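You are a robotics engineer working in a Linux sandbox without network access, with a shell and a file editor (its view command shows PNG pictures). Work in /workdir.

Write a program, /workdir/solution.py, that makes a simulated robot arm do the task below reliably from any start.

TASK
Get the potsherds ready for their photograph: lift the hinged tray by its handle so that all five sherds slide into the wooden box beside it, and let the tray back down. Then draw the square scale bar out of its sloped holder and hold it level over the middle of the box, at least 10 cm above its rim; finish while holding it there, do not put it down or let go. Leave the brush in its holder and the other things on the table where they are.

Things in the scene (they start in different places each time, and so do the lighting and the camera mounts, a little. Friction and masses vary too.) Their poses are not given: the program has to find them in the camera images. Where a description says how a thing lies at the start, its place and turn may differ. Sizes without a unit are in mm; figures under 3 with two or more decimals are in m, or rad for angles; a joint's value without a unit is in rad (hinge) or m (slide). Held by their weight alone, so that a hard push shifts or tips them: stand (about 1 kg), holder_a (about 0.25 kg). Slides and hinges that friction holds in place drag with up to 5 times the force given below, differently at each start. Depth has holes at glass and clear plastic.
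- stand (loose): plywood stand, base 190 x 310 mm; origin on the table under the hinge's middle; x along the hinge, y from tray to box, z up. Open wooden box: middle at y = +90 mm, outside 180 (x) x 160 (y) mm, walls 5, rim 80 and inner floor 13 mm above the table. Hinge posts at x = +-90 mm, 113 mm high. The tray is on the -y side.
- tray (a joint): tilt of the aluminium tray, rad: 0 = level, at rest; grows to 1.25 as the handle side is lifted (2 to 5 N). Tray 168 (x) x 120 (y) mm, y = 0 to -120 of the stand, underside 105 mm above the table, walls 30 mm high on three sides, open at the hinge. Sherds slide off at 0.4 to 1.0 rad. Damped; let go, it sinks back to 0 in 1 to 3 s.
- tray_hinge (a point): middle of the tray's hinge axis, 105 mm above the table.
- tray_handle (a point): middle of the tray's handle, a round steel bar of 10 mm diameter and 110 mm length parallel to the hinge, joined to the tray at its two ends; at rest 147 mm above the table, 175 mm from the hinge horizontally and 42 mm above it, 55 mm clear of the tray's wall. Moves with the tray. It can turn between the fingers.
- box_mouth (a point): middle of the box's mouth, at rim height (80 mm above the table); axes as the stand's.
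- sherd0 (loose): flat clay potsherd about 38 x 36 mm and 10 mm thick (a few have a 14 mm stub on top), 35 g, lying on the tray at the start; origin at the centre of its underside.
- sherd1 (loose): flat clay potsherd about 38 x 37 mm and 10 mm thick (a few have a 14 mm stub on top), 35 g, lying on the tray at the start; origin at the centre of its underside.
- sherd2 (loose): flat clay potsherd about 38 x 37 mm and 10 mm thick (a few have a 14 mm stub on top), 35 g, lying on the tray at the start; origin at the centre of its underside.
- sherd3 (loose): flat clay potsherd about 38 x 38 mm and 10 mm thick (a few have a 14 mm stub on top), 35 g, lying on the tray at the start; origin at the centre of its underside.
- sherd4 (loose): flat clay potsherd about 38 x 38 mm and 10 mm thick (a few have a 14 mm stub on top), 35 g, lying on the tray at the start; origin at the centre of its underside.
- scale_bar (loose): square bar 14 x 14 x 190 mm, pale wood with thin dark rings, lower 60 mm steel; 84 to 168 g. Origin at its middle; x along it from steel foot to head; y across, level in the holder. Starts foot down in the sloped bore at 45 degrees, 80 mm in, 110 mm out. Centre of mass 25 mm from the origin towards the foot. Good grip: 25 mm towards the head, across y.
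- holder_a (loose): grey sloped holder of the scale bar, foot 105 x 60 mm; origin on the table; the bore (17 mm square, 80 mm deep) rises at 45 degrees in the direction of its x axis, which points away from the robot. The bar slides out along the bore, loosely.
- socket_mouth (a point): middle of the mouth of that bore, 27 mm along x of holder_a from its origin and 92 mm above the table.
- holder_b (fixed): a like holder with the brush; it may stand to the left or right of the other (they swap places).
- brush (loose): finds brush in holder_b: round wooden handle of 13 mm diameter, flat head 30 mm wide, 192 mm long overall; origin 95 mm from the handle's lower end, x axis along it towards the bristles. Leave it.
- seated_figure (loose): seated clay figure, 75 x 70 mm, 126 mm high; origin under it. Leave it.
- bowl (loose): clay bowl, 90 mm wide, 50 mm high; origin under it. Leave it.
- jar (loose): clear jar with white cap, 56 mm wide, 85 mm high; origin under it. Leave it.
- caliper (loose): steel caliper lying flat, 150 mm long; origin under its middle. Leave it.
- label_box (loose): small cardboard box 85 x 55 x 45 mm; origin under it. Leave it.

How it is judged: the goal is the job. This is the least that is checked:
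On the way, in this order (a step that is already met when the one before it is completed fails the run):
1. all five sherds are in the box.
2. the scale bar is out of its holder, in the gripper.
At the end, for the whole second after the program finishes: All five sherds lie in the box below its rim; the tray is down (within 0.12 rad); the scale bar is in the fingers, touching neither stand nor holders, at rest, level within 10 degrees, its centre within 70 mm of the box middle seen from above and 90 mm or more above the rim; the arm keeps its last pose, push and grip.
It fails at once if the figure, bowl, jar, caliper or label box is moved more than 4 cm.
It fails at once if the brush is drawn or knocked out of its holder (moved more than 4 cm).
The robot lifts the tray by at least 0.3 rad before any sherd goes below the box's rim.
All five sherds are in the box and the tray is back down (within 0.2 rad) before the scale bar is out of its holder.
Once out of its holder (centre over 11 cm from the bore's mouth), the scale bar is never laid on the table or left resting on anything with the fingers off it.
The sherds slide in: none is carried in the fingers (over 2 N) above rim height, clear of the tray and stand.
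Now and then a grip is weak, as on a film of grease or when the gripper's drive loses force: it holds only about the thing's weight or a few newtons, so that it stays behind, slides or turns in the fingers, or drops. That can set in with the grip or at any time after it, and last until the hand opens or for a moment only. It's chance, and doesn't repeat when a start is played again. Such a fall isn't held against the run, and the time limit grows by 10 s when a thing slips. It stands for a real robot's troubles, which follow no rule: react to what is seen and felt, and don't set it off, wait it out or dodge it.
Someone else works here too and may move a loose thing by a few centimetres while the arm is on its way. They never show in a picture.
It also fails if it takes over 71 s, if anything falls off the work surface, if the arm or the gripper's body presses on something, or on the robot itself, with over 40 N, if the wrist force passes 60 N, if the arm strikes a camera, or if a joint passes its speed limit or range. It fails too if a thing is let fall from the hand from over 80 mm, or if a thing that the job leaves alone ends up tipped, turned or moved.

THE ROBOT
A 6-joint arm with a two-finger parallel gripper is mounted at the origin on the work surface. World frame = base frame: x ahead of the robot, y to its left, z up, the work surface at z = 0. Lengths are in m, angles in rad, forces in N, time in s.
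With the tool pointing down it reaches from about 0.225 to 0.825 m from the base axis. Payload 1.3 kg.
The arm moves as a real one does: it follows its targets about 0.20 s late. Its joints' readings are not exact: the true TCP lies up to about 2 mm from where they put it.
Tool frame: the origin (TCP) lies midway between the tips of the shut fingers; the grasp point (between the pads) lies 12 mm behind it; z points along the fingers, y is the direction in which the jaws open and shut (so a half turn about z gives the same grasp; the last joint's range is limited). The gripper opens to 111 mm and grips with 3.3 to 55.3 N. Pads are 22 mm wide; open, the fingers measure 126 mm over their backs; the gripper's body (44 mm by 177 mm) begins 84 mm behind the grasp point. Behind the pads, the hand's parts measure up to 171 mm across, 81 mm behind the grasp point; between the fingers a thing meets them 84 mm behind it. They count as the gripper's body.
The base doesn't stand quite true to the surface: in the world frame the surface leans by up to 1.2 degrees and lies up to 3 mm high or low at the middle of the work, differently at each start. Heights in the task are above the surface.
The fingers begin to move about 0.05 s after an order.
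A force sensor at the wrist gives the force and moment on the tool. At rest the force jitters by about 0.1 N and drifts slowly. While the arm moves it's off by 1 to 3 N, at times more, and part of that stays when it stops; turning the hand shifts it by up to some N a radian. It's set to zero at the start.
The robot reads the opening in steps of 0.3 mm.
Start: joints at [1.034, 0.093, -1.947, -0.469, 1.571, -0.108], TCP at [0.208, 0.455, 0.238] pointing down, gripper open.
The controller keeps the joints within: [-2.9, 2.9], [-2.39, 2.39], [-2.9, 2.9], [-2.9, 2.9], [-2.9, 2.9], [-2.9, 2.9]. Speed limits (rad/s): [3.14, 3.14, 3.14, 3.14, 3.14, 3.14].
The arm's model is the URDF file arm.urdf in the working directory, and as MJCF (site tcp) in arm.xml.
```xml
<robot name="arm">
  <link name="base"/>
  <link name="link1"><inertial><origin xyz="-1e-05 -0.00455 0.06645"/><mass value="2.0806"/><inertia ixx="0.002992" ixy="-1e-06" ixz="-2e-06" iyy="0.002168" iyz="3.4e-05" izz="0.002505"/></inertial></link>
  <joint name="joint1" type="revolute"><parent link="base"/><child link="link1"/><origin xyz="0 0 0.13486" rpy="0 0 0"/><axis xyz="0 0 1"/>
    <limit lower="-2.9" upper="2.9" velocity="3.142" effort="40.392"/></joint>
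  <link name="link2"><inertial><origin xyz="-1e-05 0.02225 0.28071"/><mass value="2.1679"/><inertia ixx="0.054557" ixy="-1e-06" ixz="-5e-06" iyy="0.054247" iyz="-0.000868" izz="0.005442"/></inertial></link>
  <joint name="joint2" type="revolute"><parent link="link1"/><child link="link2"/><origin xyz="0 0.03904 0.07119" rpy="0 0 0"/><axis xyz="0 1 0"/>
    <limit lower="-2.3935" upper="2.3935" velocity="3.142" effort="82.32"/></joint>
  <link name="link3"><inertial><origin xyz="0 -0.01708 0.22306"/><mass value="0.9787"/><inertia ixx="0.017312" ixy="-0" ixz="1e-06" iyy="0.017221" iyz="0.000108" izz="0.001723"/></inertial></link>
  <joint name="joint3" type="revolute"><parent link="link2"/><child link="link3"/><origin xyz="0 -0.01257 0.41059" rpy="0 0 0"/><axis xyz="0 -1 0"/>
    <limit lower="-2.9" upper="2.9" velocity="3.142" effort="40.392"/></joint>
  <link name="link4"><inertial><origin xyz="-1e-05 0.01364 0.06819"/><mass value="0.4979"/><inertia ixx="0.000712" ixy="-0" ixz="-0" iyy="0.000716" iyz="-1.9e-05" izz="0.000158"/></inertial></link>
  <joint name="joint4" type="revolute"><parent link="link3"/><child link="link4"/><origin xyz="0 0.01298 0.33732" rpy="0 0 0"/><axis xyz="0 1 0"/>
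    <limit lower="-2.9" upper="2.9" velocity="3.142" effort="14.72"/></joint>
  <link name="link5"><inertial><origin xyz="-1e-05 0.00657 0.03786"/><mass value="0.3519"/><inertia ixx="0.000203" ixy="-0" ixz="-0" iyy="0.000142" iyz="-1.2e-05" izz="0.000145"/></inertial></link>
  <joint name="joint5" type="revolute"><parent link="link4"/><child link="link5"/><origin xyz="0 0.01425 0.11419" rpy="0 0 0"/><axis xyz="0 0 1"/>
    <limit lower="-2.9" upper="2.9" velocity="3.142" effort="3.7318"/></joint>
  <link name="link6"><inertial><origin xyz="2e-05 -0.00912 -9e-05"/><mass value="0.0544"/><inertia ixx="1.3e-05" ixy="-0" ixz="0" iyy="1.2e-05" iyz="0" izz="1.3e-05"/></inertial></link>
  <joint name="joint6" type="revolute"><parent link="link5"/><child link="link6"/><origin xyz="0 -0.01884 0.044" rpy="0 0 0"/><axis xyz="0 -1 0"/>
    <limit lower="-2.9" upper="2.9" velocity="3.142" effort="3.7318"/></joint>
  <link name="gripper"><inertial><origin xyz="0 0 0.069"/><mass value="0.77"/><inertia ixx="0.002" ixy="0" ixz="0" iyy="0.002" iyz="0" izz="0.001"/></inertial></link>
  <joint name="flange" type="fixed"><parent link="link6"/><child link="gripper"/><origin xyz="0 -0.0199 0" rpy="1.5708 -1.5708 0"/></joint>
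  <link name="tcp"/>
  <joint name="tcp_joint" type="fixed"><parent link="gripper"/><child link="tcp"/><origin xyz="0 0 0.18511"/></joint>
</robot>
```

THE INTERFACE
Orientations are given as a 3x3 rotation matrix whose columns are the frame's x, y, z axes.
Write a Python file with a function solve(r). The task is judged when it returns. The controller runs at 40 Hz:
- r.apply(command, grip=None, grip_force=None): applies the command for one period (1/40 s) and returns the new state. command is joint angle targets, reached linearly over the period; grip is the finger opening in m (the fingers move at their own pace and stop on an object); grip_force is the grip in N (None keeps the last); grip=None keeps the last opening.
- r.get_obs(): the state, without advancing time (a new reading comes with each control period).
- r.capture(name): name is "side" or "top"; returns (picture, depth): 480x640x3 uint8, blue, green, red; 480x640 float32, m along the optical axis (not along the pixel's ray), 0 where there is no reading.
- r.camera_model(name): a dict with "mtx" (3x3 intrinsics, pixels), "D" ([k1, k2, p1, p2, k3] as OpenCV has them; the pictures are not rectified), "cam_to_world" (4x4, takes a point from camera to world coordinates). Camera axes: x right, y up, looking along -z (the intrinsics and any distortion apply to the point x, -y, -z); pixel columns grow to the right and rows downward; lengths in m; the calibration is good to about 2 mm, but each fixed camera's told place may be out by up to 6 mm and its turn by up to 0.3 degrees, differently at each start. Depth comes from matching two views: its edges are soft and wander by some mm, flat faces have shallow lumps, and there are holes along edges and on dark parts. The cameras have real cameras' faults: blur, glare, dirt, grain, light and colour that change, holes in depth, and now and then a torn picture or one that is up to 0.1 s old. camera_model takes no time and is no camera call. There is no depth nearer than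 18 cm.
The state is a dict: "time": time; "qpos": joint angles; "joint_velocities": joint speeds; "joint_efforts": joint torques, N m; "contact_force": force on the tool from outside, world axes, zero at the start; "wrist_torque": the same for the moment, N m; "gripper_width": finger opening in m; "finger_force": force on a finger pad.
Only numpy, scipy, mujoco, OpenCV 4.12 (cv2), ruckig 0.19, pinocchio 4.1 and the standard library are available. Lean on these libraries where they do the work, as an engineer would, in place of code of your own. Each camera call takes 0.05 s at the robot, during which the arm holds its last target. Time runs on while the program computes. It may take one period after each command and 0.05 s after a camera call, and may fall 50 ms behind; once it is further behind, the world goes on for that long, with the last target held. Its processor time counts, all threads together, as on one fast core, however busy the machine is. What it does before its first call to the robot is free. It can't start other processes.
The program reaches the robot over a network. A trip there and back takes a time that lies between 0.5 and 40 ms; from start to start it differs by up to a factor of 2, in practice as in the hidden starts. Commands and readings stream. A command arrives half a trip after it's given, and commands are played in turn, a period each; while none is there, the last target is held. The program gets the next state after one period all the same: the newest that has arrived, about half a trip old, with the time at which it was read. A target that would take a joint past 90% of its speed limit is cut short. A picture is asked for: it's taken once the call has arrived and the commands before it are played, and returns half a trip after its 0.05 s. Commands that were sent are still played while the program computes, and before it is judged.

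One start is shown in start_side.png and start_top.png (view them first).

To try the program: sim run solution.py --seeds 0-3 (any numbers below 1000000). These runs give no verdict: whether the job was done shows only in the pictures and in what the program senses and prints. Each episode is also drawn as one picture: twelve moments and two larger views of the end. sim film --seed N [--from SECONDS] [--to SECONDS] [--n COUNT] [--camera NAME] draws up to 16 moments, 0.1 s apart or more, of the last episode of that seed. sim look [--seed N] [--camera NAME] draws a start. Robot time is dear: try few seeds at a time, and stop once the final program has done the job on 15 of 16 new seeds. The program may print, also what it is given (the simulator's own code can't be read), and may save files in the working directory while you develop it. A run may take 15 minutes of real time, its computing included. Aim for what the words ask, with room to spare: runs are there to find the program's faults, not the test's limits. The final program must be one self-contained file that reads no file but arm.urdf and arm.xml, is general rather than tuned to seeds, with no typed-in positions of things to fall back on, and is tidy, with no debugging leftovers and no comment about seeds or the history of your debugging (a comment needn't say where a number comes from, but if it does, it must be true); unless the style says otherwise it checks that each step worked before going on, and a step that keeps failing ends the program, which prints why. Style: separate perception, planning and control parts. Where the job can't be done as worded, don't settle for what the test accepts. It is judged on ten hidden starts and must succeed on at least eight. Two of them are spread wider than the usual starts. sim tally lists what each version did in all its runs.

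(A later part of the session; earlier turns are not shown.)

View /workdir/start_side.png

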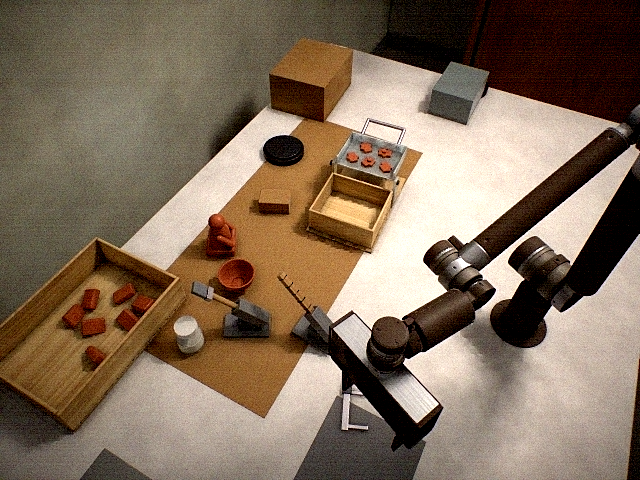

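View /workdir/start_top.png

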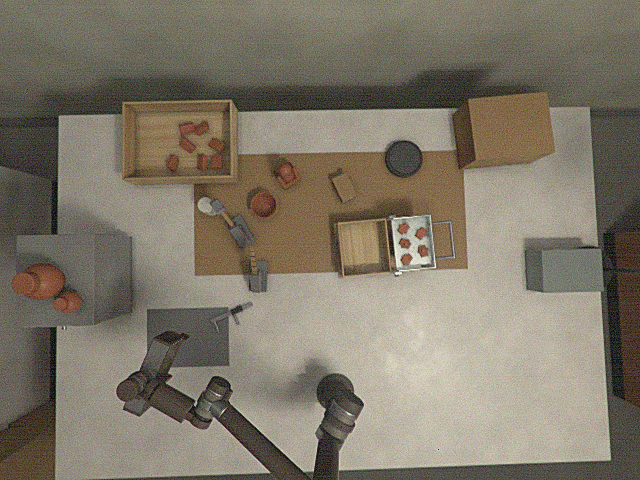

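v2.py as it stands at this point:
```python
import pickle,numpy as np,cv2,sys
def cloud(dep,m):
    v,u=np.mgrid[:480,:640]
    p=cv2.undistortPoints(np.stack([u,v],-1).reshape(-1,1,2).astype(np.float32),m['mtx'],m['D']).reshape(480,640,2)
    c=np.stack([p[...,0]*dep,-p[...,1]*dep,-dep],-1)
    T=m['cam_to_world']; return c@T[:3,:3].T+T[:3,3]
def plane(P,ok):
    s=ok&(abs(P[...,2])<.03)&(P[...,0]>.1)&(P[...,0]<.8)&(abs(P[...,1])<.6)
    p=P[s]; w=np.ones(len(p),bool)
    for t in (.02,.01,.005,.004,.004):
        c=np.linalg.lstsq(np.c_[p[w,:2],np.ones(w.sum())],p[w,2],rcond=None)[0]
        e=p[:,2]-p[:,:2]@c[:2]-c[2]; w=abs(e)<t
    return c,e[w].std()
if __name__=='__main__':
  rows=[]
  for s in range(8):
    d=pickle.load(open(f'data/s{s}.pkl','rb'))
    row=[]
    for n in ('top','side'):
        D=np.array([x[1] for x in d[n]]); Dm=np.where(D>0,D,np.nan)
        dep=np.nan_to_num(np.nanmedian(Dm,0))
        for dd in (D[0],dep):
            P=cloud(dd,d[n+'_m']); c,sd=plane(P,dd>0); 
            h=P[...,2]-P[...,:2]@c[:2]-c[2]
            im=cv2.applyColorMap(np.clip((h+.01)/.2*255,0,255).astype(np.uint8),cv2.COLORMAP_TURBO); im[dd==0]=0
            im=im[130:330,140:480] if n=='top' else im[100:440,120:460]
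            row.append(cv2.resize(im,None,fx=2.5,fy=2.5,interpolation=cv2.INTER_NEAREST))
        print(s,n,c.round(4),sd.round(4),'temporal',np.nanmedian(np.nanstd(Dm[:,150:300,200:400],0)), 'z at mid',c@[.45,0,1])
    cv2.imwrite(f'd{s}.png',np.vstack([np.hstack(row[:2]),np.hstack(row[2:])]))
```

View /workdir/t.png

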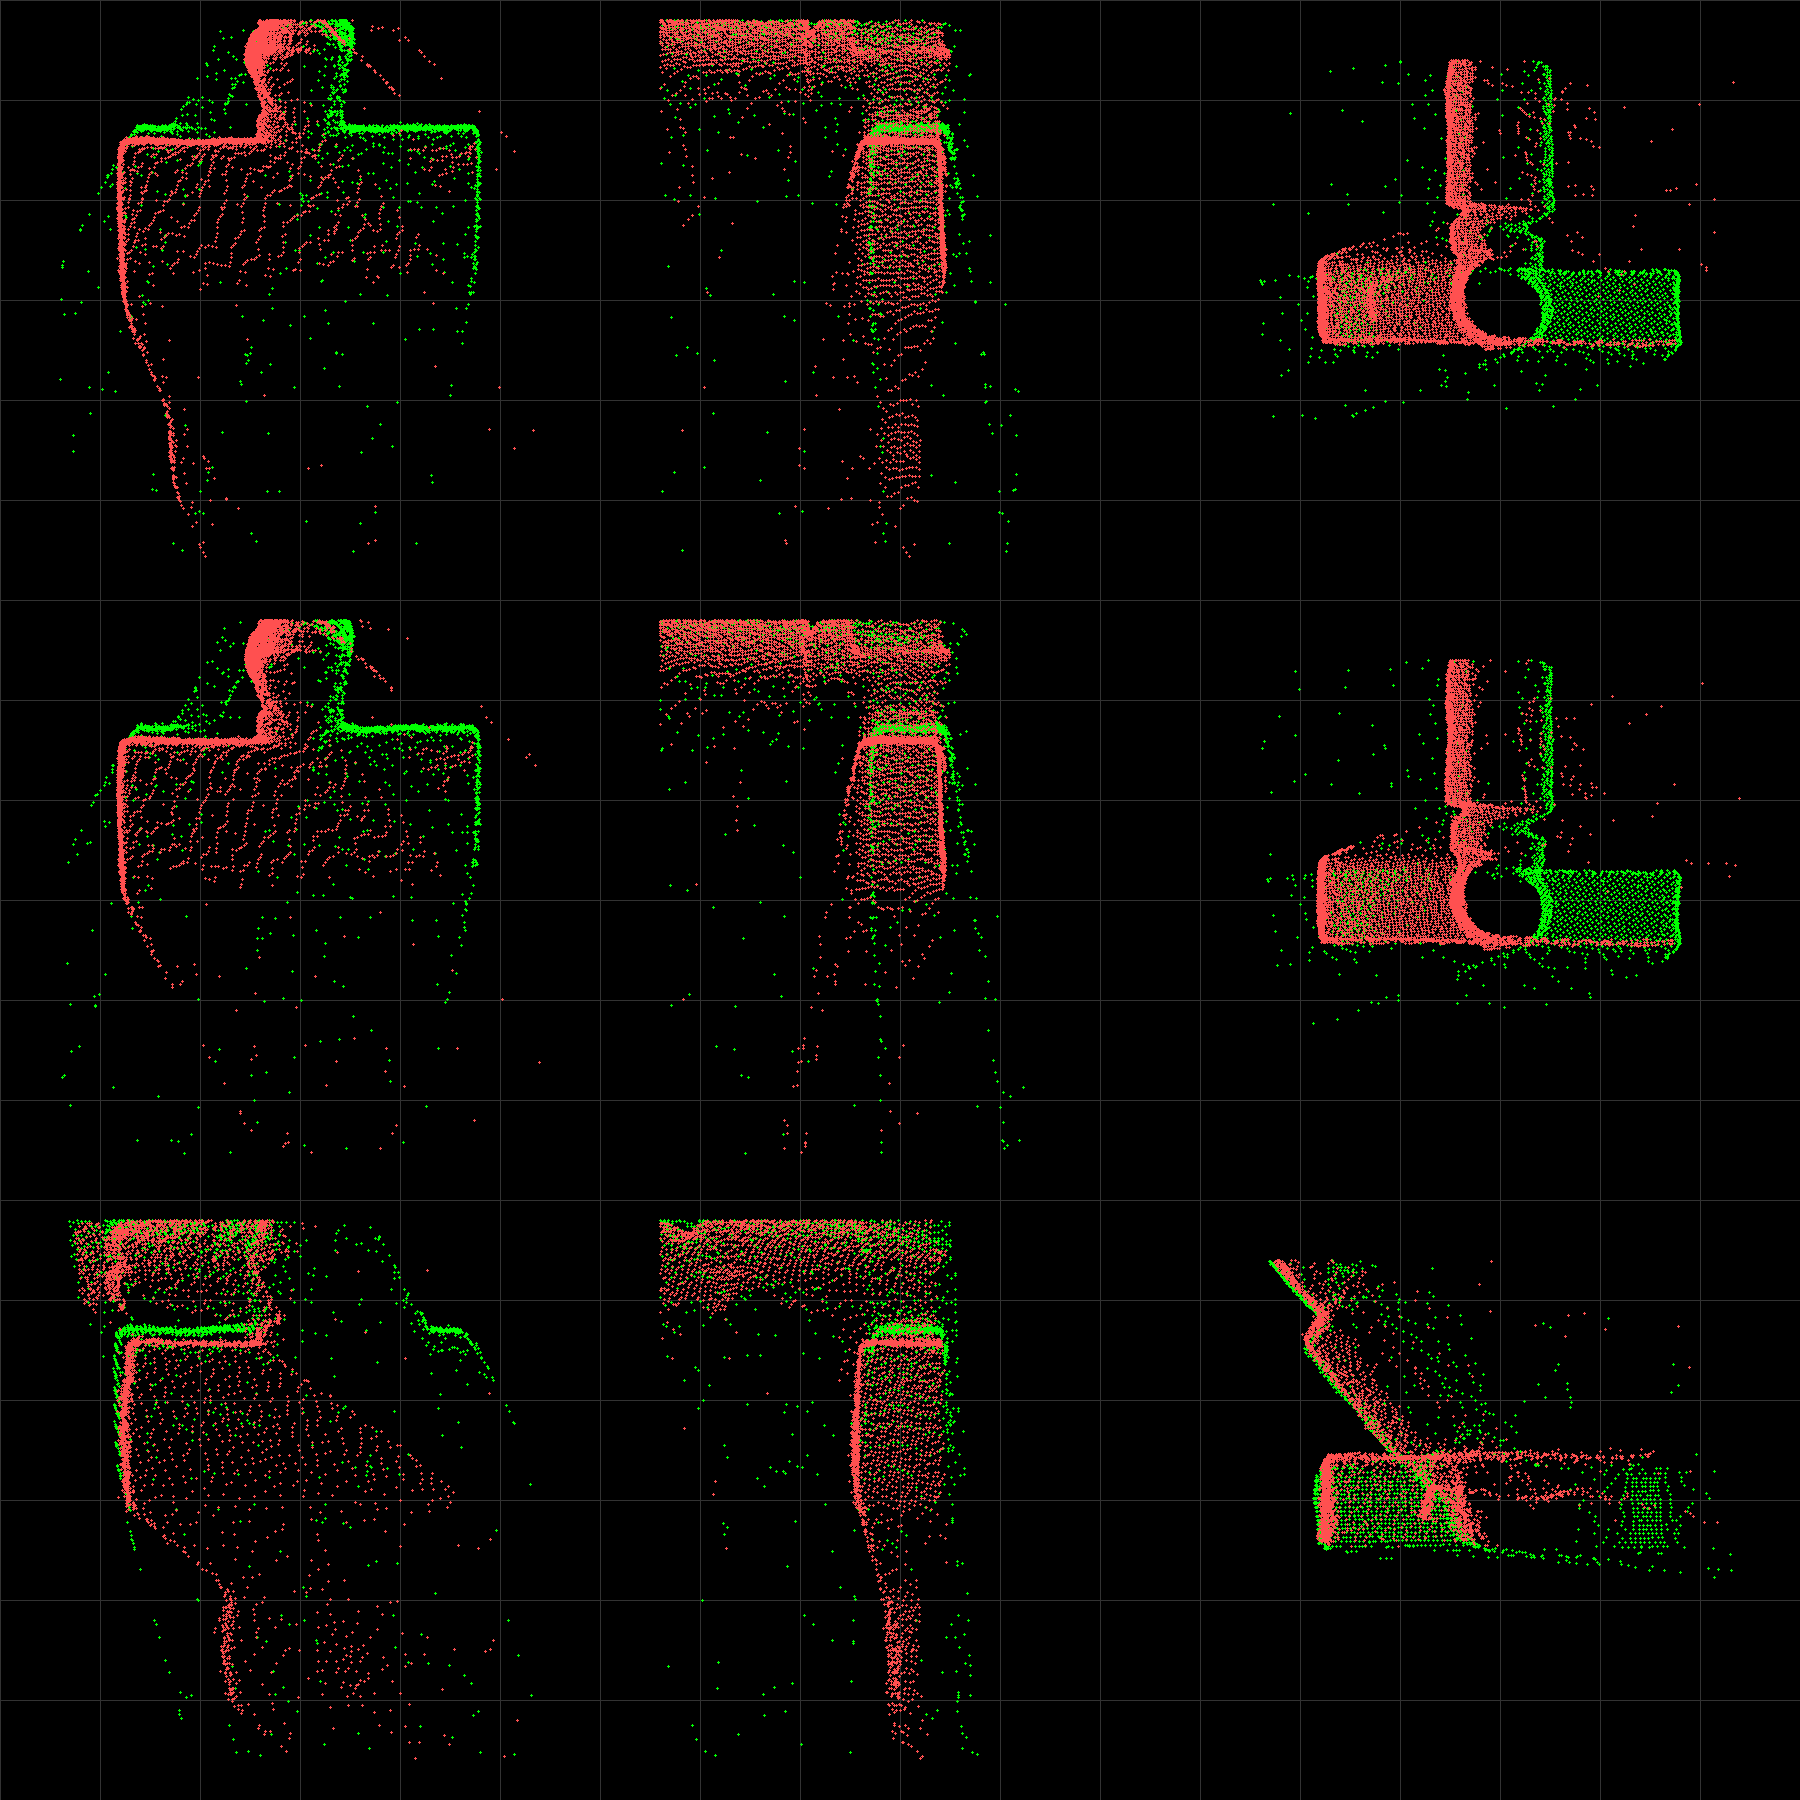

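```bash
cd /workdir; cat > v4.py <<'E'
import pickle,numpy as np,cv2
from v2 import *
from scipy import ndimage as ni
rows=[]
for s in (0,2,5):
    d=pickle.load(open(f'data/s{s}.pkl','rb')); C={}
    for n in ('top','side'):
        D=np.array([x[1] for x in d[n]]); dep=np.nan_to_num(np.nanmedian(np.where(D>0,D,np.nan),0))
        P=cloud(dep,d[n+'_m']); c,_=plane(P,dep>0); P[...,2]-=P[...,:2]@c[:2]+c[2]
        g=cv2.dilate(dep,np.ones((3,3)))-cv2.erode(dep,np.ones((3,3)))
        gy,gx=np.gradient(dep); g=np.hypot(gx,gy)
        C[n]=(P,(dep>0)&(g<.012))
    P,ok=C['top']
    if s==0:
        q=P[ok&(P[...,2]>.1)&(P[...,1]>.5)&(P[...,0]>.3)&(P[...,0]<.6)]; print('cabinet',np.percentile(q,[1,50,99],axis=0))
        q=P[ok&(P[...,2]>.06)&(P[...,1]<-.4)&(P[...,0]>.3)&(P[...,0]<.6)]; print('blue',np.percentile(q,[1,50,99],axis=0))
        q=P[ok&(P[...,2]>.1)&(P[...,1]<-.3)&(P[...,0]>.7)&(P[...,0]<1)]; print('card',np.percentile(q,[1,50,99],axis=0))
    lab,k=ni.label(ok&(P[...,2]>.06)&(P[...,2]<.19)&(P[...,1]>0)&(P[...,1]<.6)&(P[...,0]<.7),np.ones((3,3)))
    lab,k=ni.label(ni.binary_dilation(lab>0,iterations=1))
    for i in range(1,k+1):
        p=P[(lab==i)&ok&(P[...,2]>.06)]
        if len(p)<60 or p[:,2].max()<.155 or len(p)>500: continue
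        m=p.mean(0); u=np.linalg.svd(p[:,:2]-m[:2])[2][0]; u*=np.sign(u[0]); R=np.array([[u[0],-u[1],0],[u[1],u[0],0],[0,0,1]])
        L=(p-[m[0],m[1],0])@R; b=L[(L[:,2]>.115)&(L[:,2]<.15)]; x0=np.median(b[:,0]-(b[:,2]-.092-.009)-.027)
        row=[]
        for a,b in((0,2),(0,1),(1,2)):
            im=np.zeros((500,560,3),np.uint8)
            for g in range(0,560,50): im[g:g+1]=50; im[:,g]=50
            im[:,200]=120; im[450 if b==2 else 250]=120
            for n,col in(('top',(0,255,0)),('side',(80,80,255))):
                L=(C[n][0][C[n][1]]-[m[0],m[1],0])@R-[x0,0,0]
                L=L[(abs(L[:,1])<.04)&(L[:,0]>-.08)&(L[:,0]<.14)&(L[:,2]>.005)&(L[:,2]<.2)]
                for l in L: cv2.circle(im,(int(200+l[a]*2500),int((450 if b==2 else 250)-l[b]*2500)),1,col,-1)
            row.append(im)
        rows.append(np.hstack(row))
cv2.imwrite('t.png',np.vstack(rows[:4]))
d=pickle.load(open(f'data/s0.pkl','rb'));e=pickle.load(open(f'data/s2.pkl','rb'))
f=lambda d,y,x:cv2.resize(np.mean([c[0] for c in d['side']],0)[y:y+130,x:x+140].astype(np.uint8),None,fx=6,fy=6,interpolation=cv2.INTER_CUBIC)
cv2.imwrite('s.png',np.hstack([f(d,320,140),f(e,135,290)]))
E
python v4.py 2>/dev/null
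```

View /workdir/t.png

View /workdir/s.png

```text
cabinet [[0.30471567 0.68710862 0.10566798]
 [0.42883651 0.74898287 0.21878287]
 [0.55019649 0.89821012 0.33450882]]
blue [[ 0.33828924 -0.89581605  0.06409929]
 [ 0.40139944 -0.76608976  0.09944542]
 [ 0.46723503 -0.67626532  0.10429483]]
card [[ 0.76803564 -0.70496408  0.10647649]
 [ 0.86393416 -0.5701028   0.13872896]
 [ 0.96378376 -0.44668512  0.14185656]]
```

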